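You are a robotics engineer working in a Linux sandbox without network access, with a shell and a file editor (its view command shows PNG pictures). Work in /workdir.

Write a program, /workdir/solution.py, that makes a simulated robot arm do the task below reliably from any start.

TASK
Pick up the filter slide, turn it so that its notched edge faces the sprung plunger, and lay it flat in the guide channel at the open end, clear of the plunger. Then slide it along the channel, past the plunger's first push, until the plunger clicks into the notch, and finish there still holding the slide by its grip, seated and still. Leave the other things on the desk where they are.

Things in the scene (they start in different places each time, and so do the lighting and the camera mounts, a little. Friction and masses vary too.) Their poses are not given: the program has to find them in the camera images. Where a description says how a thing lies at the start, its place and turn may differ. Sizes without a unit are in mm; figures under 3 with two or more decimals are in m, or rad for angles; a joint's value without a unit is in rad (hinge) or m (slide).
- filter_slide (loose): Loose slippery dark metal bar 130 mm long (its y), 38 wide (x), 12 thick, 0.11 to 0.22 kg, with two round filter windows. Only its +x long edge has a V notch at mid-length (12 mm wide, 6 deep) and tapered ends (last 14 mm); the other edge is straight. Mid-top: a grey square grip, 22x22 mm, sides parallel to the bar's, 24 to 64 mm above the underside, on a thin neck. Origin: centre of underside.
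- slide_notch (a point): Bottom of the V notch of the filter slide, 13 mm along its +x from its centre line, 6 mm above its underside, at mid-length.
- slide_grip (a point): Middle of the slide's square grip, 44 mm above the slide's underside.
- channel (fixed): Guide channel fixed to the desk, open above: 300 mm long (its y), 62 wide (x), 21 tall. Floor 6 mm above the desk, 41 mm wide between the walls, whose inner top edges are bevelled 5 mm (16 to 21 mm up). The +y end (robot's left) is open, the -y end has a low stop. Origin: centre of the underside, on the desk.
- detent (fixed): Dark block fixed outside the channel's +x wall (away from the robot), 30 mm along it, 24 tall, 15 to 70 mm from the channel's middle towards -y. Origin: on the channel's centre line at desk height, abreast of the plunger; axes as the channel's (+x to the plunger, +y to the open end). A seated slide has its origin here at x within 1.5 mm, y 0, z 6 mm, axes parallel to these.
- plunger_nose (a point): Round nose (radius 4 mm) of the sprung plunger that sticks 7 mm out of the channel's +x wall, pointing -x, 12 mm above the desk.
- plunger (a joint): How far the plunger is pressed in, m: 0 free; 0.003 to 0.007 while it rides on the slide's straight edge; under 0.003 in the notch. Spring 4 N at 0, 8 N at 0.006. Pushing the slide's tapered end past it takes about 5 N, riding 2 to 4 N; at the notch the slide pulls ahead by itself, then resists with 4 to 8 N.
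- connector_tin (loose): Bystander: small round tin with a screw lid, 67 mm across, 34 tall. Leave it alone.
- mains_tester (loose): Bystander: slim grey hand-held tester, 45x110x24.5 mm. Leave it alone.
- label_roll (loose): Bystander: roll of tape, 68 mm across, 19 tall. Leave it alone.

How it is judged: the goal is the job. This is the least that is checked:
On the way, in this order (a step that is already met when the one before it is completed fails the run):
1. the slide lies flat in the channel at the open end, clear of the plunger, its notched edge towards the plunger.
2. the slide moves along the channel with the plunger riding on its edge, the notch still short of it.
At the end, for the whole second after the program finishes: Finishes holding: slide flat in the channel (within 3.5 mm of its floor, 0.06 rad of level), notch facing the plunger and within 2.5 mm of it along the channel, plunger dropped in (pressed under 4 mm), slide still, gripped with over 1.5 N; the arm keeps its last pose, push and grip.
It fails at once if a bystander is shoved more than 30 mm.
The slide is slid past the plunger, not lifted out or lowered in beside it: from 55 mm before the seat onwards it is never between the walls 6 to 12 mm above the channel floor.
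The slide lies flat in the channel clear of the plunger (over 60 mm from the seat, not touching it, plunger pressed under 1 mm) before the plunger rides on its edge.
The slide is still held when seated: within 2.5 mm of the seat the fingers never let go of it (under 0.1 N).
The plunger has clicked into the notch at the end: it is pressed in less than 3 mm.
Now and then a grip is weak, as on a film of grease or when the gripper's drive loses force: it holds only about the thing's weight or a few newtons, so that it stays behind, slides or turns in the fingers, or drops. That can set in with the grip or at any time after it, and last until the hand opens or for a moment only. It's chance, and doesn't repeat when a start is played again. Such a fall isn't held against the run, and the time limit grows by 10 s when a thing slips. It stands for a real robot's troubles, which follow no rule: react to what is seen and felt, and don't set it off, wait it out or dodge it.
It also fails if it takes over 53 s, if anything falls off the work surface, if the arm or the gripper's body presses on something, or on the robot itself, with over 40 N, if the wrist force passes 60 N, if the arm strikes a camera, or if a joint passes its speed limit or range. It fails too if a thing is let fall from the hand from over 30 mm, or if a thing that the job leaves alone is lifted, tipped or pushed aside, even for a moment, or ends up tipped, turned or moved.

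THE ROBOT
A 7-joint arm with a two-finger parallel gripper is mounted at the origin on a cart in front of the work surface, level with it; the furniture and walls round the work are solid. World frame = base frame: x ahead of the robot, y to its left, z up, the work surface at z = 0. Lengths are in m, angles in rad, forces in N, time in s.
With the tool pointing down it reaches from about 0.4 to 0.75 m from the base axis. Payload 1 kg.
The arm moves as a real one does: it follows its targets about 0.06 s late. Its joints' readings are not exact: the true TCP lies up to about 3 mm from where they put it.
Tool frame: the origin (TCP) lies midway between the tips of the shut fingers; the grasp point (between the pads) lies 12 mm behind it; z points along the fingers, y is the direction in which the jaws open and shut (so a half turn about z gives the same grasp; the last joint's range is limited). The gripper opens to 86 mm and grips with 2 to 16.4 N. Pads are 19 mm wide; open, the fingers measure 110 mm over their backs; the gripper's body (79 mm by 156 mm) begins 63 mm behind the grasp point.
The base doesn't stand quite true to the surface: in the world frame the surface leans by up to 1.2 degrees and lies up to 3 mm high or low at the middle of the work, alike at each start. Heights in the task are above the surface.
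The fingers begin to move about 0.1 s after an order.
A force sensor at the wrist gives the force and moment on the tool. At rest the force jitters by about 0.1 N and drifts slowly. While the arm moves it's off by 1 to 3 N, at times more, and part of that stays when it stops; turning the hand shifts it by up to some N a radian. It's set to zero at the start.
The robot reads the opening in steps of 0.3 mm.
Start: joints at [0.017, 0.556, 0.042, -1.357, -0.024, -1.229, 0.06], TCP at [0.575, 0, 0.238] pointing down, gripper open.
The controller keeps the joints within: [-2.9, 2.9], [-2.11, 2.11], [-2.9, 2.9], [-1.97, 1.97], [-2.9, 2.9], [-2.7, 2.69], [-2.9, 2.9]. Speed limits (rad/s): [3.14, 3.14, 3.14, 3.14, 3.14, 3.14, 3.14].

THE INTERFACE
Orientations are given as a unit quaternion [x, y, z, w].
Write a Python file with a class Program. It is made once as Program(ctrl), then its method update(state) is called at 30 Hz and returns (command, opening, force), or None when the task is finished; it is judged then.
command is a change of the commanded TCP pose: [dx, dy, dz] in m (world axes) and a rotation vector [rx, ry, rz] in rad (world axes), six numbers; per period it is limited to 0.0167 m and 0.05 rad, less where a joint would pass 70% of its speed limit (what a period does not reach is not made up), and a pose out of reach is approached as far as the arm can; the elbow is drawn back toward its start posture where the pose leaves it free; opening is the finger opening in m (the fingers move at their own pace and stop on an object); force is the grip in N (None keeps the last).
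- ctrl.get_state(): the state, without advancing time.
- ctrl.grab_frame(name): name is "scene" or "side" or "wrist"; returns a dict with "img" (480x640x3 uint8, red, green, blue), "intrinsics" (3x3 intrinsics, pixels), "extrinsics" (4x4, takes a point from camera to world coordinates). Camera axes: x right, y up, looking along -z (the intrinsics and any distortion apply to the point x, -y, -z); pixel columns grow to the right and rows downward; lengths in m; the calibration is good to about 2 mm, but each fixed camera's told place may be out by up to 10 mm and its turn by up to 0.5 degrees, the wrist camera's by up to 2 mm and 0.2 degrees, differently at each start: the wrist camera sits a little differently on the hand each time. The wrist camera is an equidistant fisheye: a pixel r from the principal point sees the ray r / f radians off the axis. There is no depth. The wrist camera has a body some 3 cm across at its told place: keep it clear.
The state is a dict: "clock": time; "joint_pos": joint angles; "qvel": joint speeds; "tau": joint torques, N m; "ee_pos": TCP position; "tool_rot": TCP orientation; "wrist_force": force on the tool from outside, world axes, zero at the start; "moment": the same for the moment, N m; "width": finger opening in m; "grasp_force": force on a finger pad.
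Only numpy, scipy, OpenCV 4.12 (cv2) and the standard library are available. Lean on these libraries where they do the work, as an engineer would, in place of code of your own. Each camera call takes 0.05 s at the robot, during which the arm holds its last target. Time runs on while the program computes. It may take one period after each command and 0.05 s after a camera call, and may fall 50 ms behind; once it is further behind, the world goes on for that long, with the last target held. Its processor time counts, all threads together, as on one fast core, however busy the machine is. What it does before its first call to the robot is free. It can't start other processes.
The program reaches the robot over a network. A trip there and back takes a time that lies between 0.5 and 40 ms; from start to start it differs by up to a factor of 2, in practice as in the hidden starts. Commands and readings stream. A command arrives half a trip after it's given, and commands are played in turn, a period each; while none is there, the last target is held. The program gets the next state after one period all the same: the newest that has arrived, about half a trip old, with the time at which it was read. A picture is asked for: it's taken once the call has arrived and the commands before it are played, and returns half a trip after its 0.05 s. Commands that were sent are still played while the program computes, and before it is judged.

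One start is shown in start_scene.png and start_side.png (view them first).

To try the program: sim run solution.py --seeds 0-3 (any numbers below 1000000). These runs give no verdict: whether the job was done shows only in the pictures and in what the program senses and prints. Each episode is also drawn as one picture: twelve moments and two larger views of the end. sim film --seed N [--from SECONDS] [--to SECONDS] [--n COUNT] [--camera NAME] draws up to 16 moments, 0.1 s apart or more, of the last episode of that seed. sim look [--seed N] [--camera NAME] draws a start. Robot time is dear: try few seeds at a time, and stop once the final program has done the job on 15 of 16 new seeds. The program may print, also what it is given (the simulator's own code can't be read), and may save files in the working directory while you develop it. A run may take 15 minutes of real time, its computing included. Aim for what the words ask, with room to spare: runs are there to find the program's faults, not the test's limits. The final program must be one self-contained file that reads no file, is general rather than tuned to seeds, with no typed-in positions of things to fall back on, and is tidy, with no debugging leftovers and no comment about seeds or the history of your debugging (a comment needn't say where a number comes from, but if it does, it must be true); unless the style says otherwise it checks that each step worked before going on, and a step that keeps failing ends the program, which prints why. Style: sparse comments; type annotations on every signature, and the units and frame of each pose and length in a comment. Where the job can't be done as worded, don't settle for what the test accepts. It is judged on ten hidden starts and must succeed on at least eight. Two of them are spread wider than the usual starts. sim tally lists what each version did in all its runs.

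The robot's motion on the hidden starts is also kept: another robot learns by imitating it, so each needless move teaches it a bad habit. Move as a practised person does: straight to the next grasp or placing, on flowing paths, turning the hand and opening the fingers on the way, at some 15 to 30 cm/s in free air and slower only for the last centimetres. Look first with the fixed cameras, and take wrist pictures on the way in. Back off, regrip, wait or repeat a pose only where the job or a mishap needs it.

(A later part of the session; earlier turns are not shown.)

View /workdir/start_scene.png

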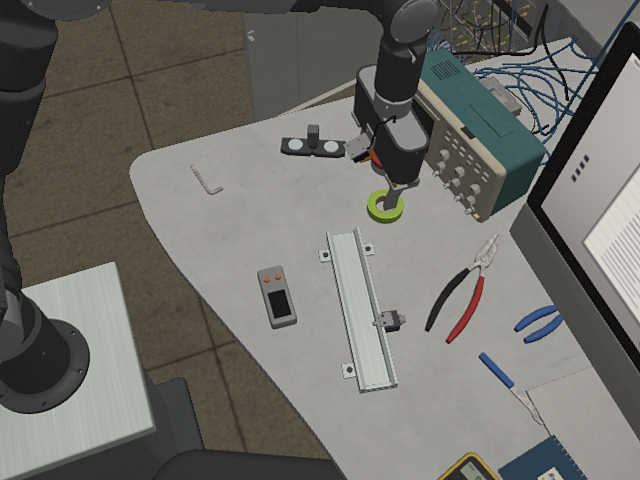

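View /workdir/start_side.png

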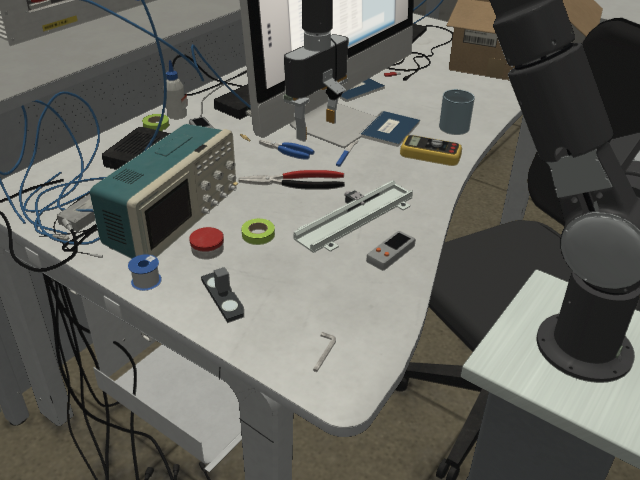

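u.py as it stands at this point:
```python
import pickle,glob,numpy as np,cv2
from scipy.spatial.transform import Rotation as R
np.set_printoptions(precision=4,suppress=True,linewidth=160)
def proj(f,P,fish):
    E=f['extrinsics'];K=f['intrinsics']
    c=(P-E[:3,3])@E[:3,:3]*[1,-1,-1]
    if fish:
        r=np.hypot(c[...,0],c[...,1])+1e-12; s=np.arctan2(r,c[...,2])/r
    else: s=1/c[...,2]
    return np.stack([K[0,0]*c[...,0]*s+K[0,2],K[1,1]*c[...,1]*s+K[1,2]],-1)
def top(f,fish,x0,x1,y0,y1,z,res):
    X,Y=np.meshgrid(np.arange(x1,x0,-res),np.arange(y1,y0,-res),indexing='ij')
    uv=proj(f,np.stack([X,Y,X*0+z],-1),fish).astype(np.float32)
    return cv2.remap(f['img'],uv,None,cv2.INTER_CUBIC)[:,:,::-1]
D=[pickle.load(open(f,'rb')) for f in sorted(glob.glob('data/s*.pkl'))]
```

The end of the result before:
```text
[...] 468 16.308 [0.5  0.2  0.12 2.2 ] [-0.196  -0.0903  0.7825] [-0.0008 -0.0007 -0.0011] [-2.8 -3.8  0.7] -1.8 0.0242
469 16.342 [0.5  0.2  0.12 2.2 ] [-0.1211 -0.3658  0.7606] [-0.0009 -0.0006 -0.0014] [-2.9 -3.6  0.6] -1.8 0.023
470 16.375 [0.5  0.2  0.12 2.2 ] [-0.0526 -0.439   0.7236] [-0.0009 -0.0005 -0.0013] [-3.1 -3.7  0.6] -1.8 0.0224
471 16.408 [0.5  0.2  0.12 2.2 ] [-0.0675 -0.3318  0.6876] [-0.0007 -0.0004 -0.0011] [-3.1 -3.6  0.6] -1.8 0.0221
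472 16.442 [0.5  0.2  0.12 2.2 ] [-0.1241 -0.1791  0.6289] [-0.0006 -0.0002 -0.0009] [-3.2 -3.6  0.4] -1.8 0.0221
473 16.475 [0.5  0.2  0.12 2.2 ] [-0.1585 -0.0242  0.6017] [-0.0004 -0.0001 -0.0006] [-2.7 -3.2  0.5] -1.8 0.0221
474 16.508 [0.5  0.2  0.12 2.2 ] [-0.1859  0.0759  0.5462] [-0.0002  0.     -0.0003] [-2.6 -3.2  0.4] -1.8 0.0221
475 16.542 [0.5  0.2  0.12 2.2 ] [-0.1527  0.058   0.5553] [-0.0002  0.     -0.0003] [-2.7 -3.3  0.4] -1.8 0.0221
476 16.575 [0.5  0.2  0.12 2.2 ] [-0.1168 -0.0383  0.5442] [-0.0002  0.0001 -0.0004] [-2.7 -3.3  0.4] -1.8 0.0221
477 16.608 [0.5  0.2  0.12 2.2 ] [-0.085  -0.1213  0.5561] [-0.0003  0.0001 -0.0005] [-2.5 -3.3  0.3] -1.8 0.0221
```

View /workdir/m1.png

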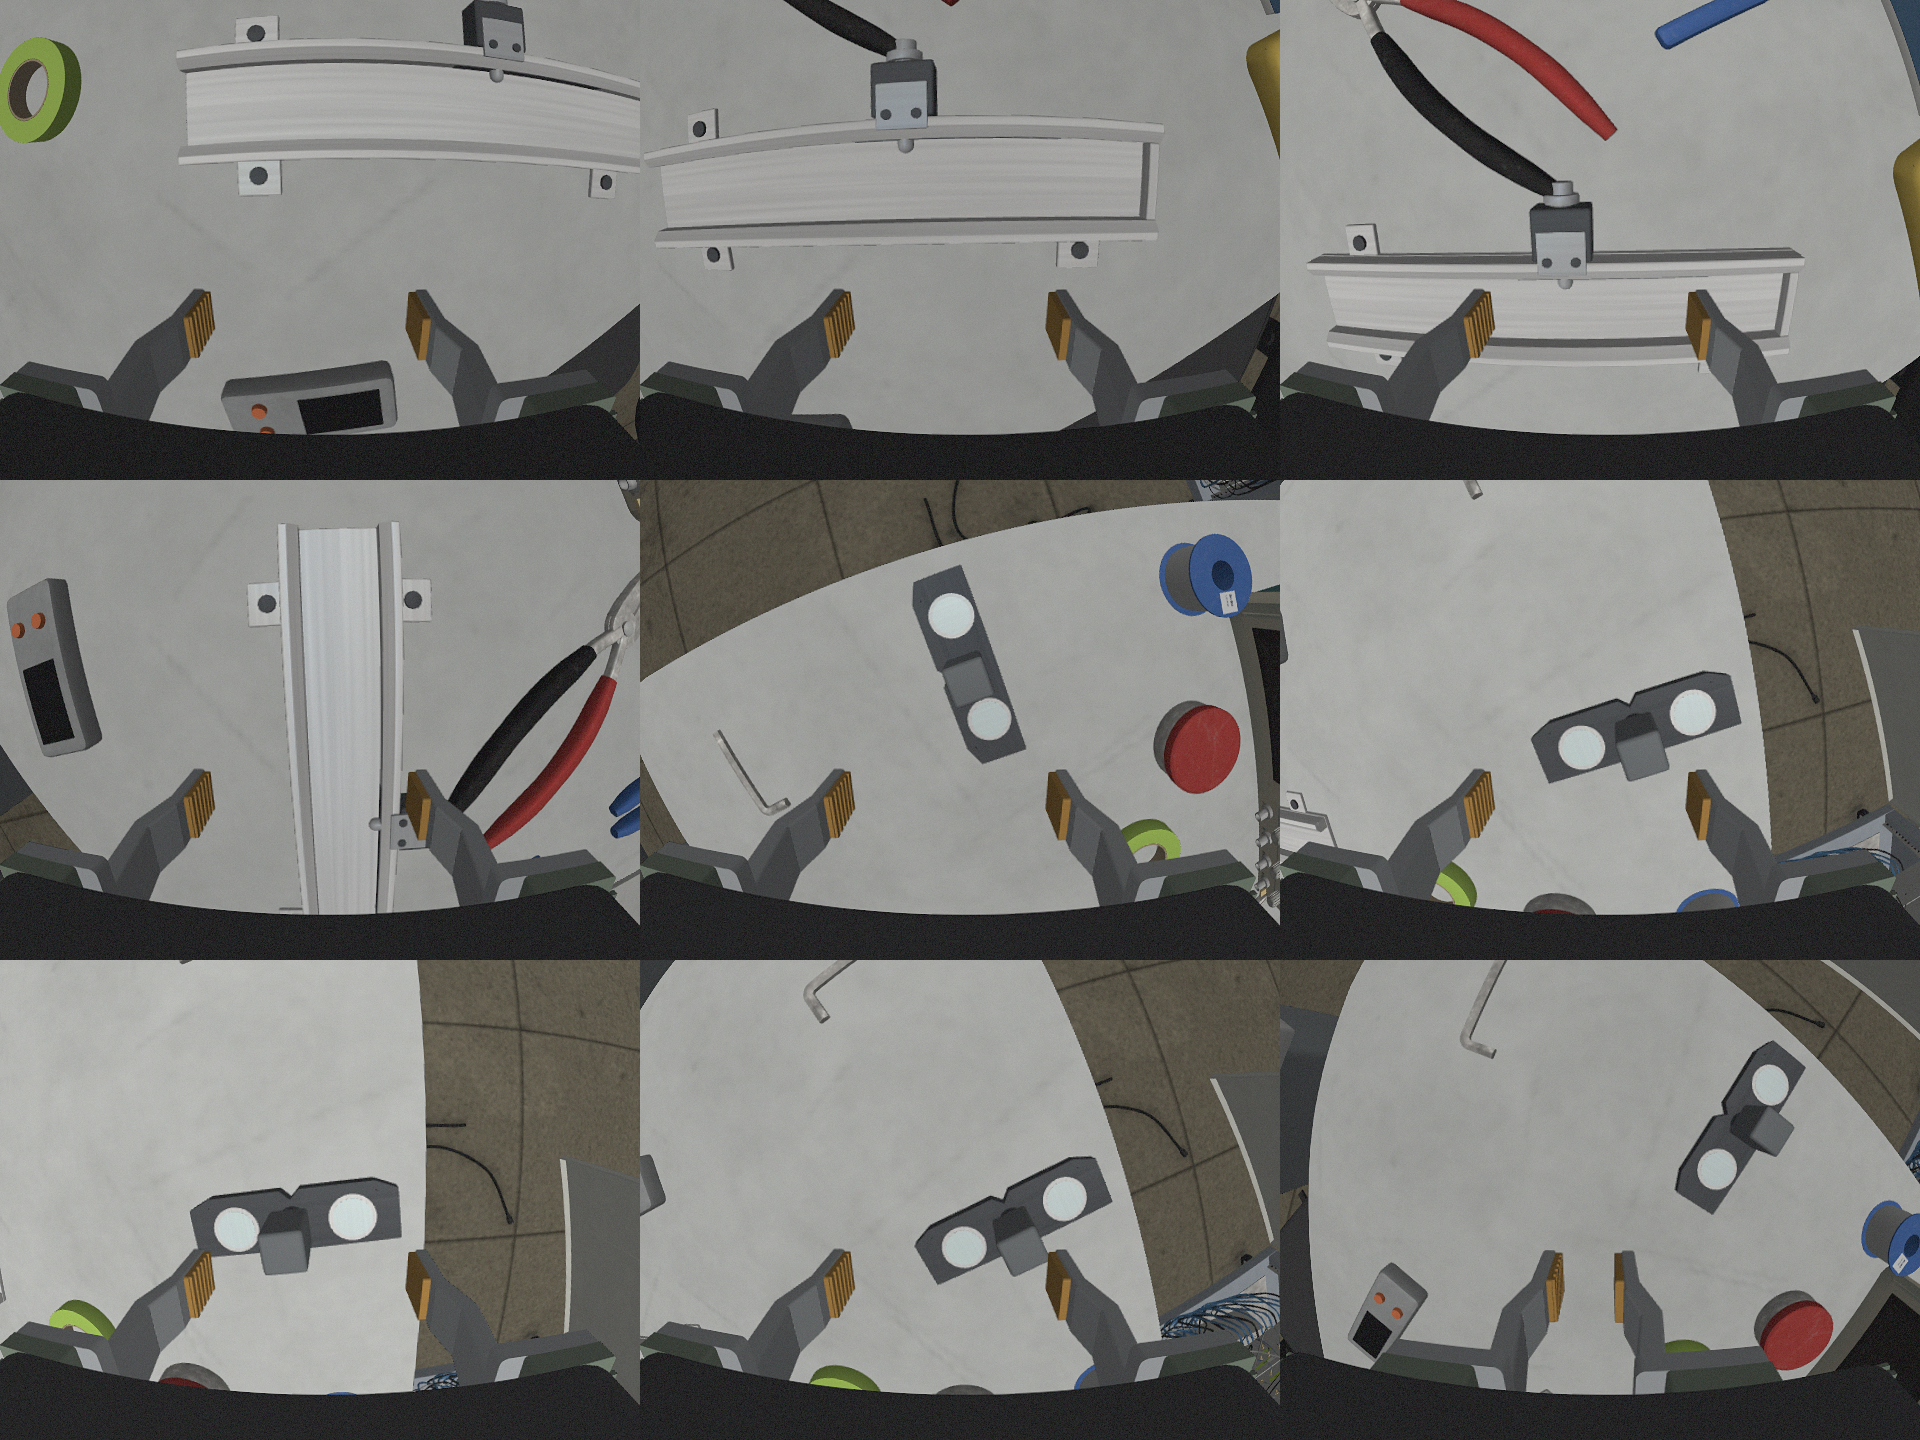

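```bash
cd /workdir; cat > tri.py <<'E'
from u import *
from scipy.optimize import least_squares
log,fr=pickle.load(open('data/e0.pkl','rb'))
def ray(f,uv):
    K=f['intrinsics'];E=f['extrinsics'];a=(np.array(uv,float)-K[:2,2])/K[0,0];r=np.linalg.norm(a,axis=-1,keepdims=True)
    d=np.concatenate([a/r*np.sin(r),np.cos(r)],-1)*[1,-1,-1];return d@E[:3,:3].T
def disc(f,uv,r,sg):
    g=cv2.cvtColor(f['img'],cv2.COLOR_RGB2GRAY).astype(np.float32)
    c=np.array(uv,float);a=np.linspace(0,2*np.pi,40,endpoint=False);n=np.c_[np.cos(a),np.sin(a)]
    for _ in range(3):
        t=np.arange(.3*r,1.6*r,.1);P=(c+n[:,None]*t[:,None]).astype(np.float32)
        v=cv2.remap(g,P,None,cv2.INTER_LINEAR)*sg; d=v[:,10:]-v[:,:-10]
        d=cv2.blur(d,(7,1)); e=c+n*t[5:-5][d.argmax(1)][:,None]
        el=cv2.fitEllipse(e.astype(np.float32));c=np.array(el[0])
    return c,e
F={'bA':(1,[(1,(256,33),8),(2,(59,129),7),(3,(79,243),7),(4,(413,120),9)]),
'bB':(1,[(1,(258,176),9),(2,(73,255),7),(4,(267,124),9)]),
'bC':(1,[(1,(606,183),7),(2,(440,250),9)]),
's1':(1,[(1,(494,44),5),(2,(246,114),5),(3,(267,263),5),(4,(403,343),5)]),
's2':(1,[(1,(517,48),5),(2,(276,113),5),(3,(296,262),5),(4,(402,364),4)]),
'w1':(-1,[(5,(311,136),22),(6,(412,232),23),(7,(352,257),24),(8,(424,239),22),(9,(490,125),19)]),
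'w2':(-1,[(5,(349,239),22),(6,(301,267),23),(7,(236,269),23),(8,(324,287),22),(9,(437,209),20)])}
O={}
for k,(sg,L) in F.items():
    ob=[(fr[i],)+disc(fr[i],uv,r,sg) for i,uv,r in L]
    s=least_squares(lambda p:np.concatenate([proj(f,p,1)-c for f,c,e in ob]),[.5,0,0]);O[k]=p=s.x
    rr=[]
    for f,c,e in ob:
        d=ray(f,e);o=f['extrinsics'][:3,3];q=o+d*((p[2]-o[2])/d[:,2:]);rr.append(np.median(np.linalg.norm(q-q.mean(0),axis=1)))
    print(k,p*1e3,s.fun.round(1),np.array(rr)*1e3)
for a,b in (('bA','bB'),('bB','bC'),('s1','s2'),('w1','w2')): print(a,b,np.linalg.norm(O[a]-O[b])*1e3)
ey=O['bB']-O['bC'];ey/=np.linalg.norm(ey);ex=O['bA']-O['bB'];ex-=ey*(ex@ey);ex/=np.linalg.norm(ex);Rm=np.c_[ex,ey,np.cross(ex,ey)];c=(O['bA']+O['bC'])/2
print(Rm,c)
for k in F: print(k,(O[k]-c)@Rm*1e3)
def rect(f,c,Rm,xs,ys,z,res):
    X,Y=np.meshgrid(np.arange(xs[1],xs[0],-res),np.arange(ys[1],ys[0],-res),indexing='ij')
    im=cv2.remap(f['img'],proj(f,np.stack([X,Y,X*0+z],-1)*1e-3@Rm.T+c,1).astype(np.float32),None,cv2.INTER_CUBIC)[:,:,::-1]
    return cv2.convertScaleAbs(im,alpha=1.6)
cv2.imwrite('m1.png',np.vstack([rect(fr[i],c,Rm,(-60,80),(-160,160),z,.2) for i,z in ((2,17),(4,17))]))
ey=O['w1']-O['w2'];ey/=np.linalg.norm(ey);ez=np.array([0,0,1.]);ex=np.cross(ey,ez);ex/=np.linalg.norm(ex)
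cv2.imwrite('m2.png',np.vstack([rect(fr[i],(O['w1']+O['w2'])/2,np.c_[ex,ey,np.cross(ex,ey)],(-25,25),(-75,75),0,.1) for i in (5,6,7)]))
for f in fr:
    for s in (f['state'],f['after']):
        T=np.eye(4);T[:3,:3]=R.from_quat(s['tool_rot']).as_matrix();T[:3,3]=s['ee_pos']
        X=np.linalg.inv(T)@f['extrinsics'];print(round(s['clock'],3),X[:3,3]*1e3,R.from_matrix(X[:3,:3]).as_rotvec(),end=' | ')
    print()
E
python3 tri.py
```

View /workdir/m1.png

View /workdir/m2.png

```text
bA [622.5807 -33.8708  11.1754] [ 2.9 -0.  -0.3 -1.2 -1.2 -0.1 -1.4 -2.1] [4.9637 5.4772 5.4196 4.8879]
bB [547.3309 -15.9406  11.9837] [ 2.6 -0.3 -0.9 -1.1 -1.4 -2. ] [4.9103 5.4828 4.8755]
bC [ 495.6854 -228.6772    8.3346] [ 0.5  1.1 -0.3 -0.9] [5.5021 5.109 ]
s1 [ 587.4245 -151.234    27.6294] [ 2.7  0.8  0.2 -1.4 -1.3 -0.4 -1.4 -1.9] [2.5868 2.5336 2.4878 2.6116]
s2 [ 584.196  -164.818    27.4649] [ 2.6  0.9  0.3 -1.5 -1.3 -0.4 -1.5 -1.8] [2.6725 2.4387 2.5115 2.6621]
w1 [547.7168 340.7772  22.0644] [ 1.4  0.1 -0.3 -1.  -1.2 -1.5  0.2 -0.3  2.5 -0.2] [14.3308 14.3429 14.3645 14.3577 14.3477]
w2 [553.5089 269.8397  20.8626] [ 1.5 -0.2 -0.5 -1.  -1.3 -1.5 -0.  -0.3  2.4 -0.2] [14.3831 14.3979 14.4344 14.4258 14.4248]
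bA bB 77.36060563476184
bB bC 218.94616711622027
s1 s2 13.963344559210158
w1 w2 71.18378998516822
[[ 0.9718  0.2359  0.0063]
 [-0.2357  0.9716 -0.0187]
 [-0.0105  0.0167  0.9998]] [ 0.5591 -0.1313  0.0098]
bA [ 38.68   109.6306   0.    ]
bB [-38.68   109.3156   0.    ]
bC [ -38.68   -109.6306    0.    ]
s1 [ 32.0098 -12.4225  18.4217]
s2 [ 32.0764 -26.3855  18.4906]
w1 [-122.5008  456.1755    3.419 ]
w2 [-100.1373  388.596     3.5787]
0.658 [  68.4784    7.7001 -145.9184] [2.0799 2.0789 0.2765] | 0.742 [  68.5407    7.6184 -146.2932] [2.0805 2.0792 0.2757] | 
2.442 [  68.3973    7.5663 -145.8872] [2.08   2.0786 0.2766] | 2.517 [  68.5883    7.7787 -146.1205] [2.08   2.0793 0.2762] | 
3.917 [  68.5845    7.6088 -146.0088] [2.0804 2.0788 0.2761] | 4.0 [  68.4961    7.7744 -146.0186] [2.0799 2.0793 0.2762] | 
5.2 [  68.5534    7.6546 -146.0749] [2.0802 2.0791 0.2762] | 5.275 [  68.4834    7.584  -145.9555] [2.0802 2.0788 0.2764] | 
7.775 [  68.5131    7.7389 -146.2651] [2.0798 2.0788 0.2757] | 7.858 [  68.4022    7.3202 -145.5748] [2.0809 2.0795 0.2774] | 
10.458 [  68.5172    7.6428 -146.0147] [2.0802 2.0788 0.2762] | 10.533 [  68.4609    7.6876 -146.0147] [2.08   2.0792 0.2763] | 
13.033 [  68.5286    7.6322 -146.0049] [2.0802 2.079  0.2763] | 13.117 [  68.4711    7.5408 -146.0291] [2.0802 2.0791 0.2759] | 
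14.217 [  68.6128    7.7152 -146.0153] [2.0804 2.0789 0.2761] | 14.292 [  68.4372    7.5506 -146.0319] [2.08   2.0789 0.276 ] | 
14.958 [  68.3596    5.4319 -147.2469] [2.0514 2.1104 0.2806] | 15.042 [  69.4051   13.6127 -142.984 ] [2.1258 2.0231 0.2645] | 
16.608 [  68.4672    7.6243 -146.0019] [2.0802 2.079  0.2763] | 16.683 [  68.551     7.5802 -146.041 ] [2.0803 2.0791 0.2766] |
```

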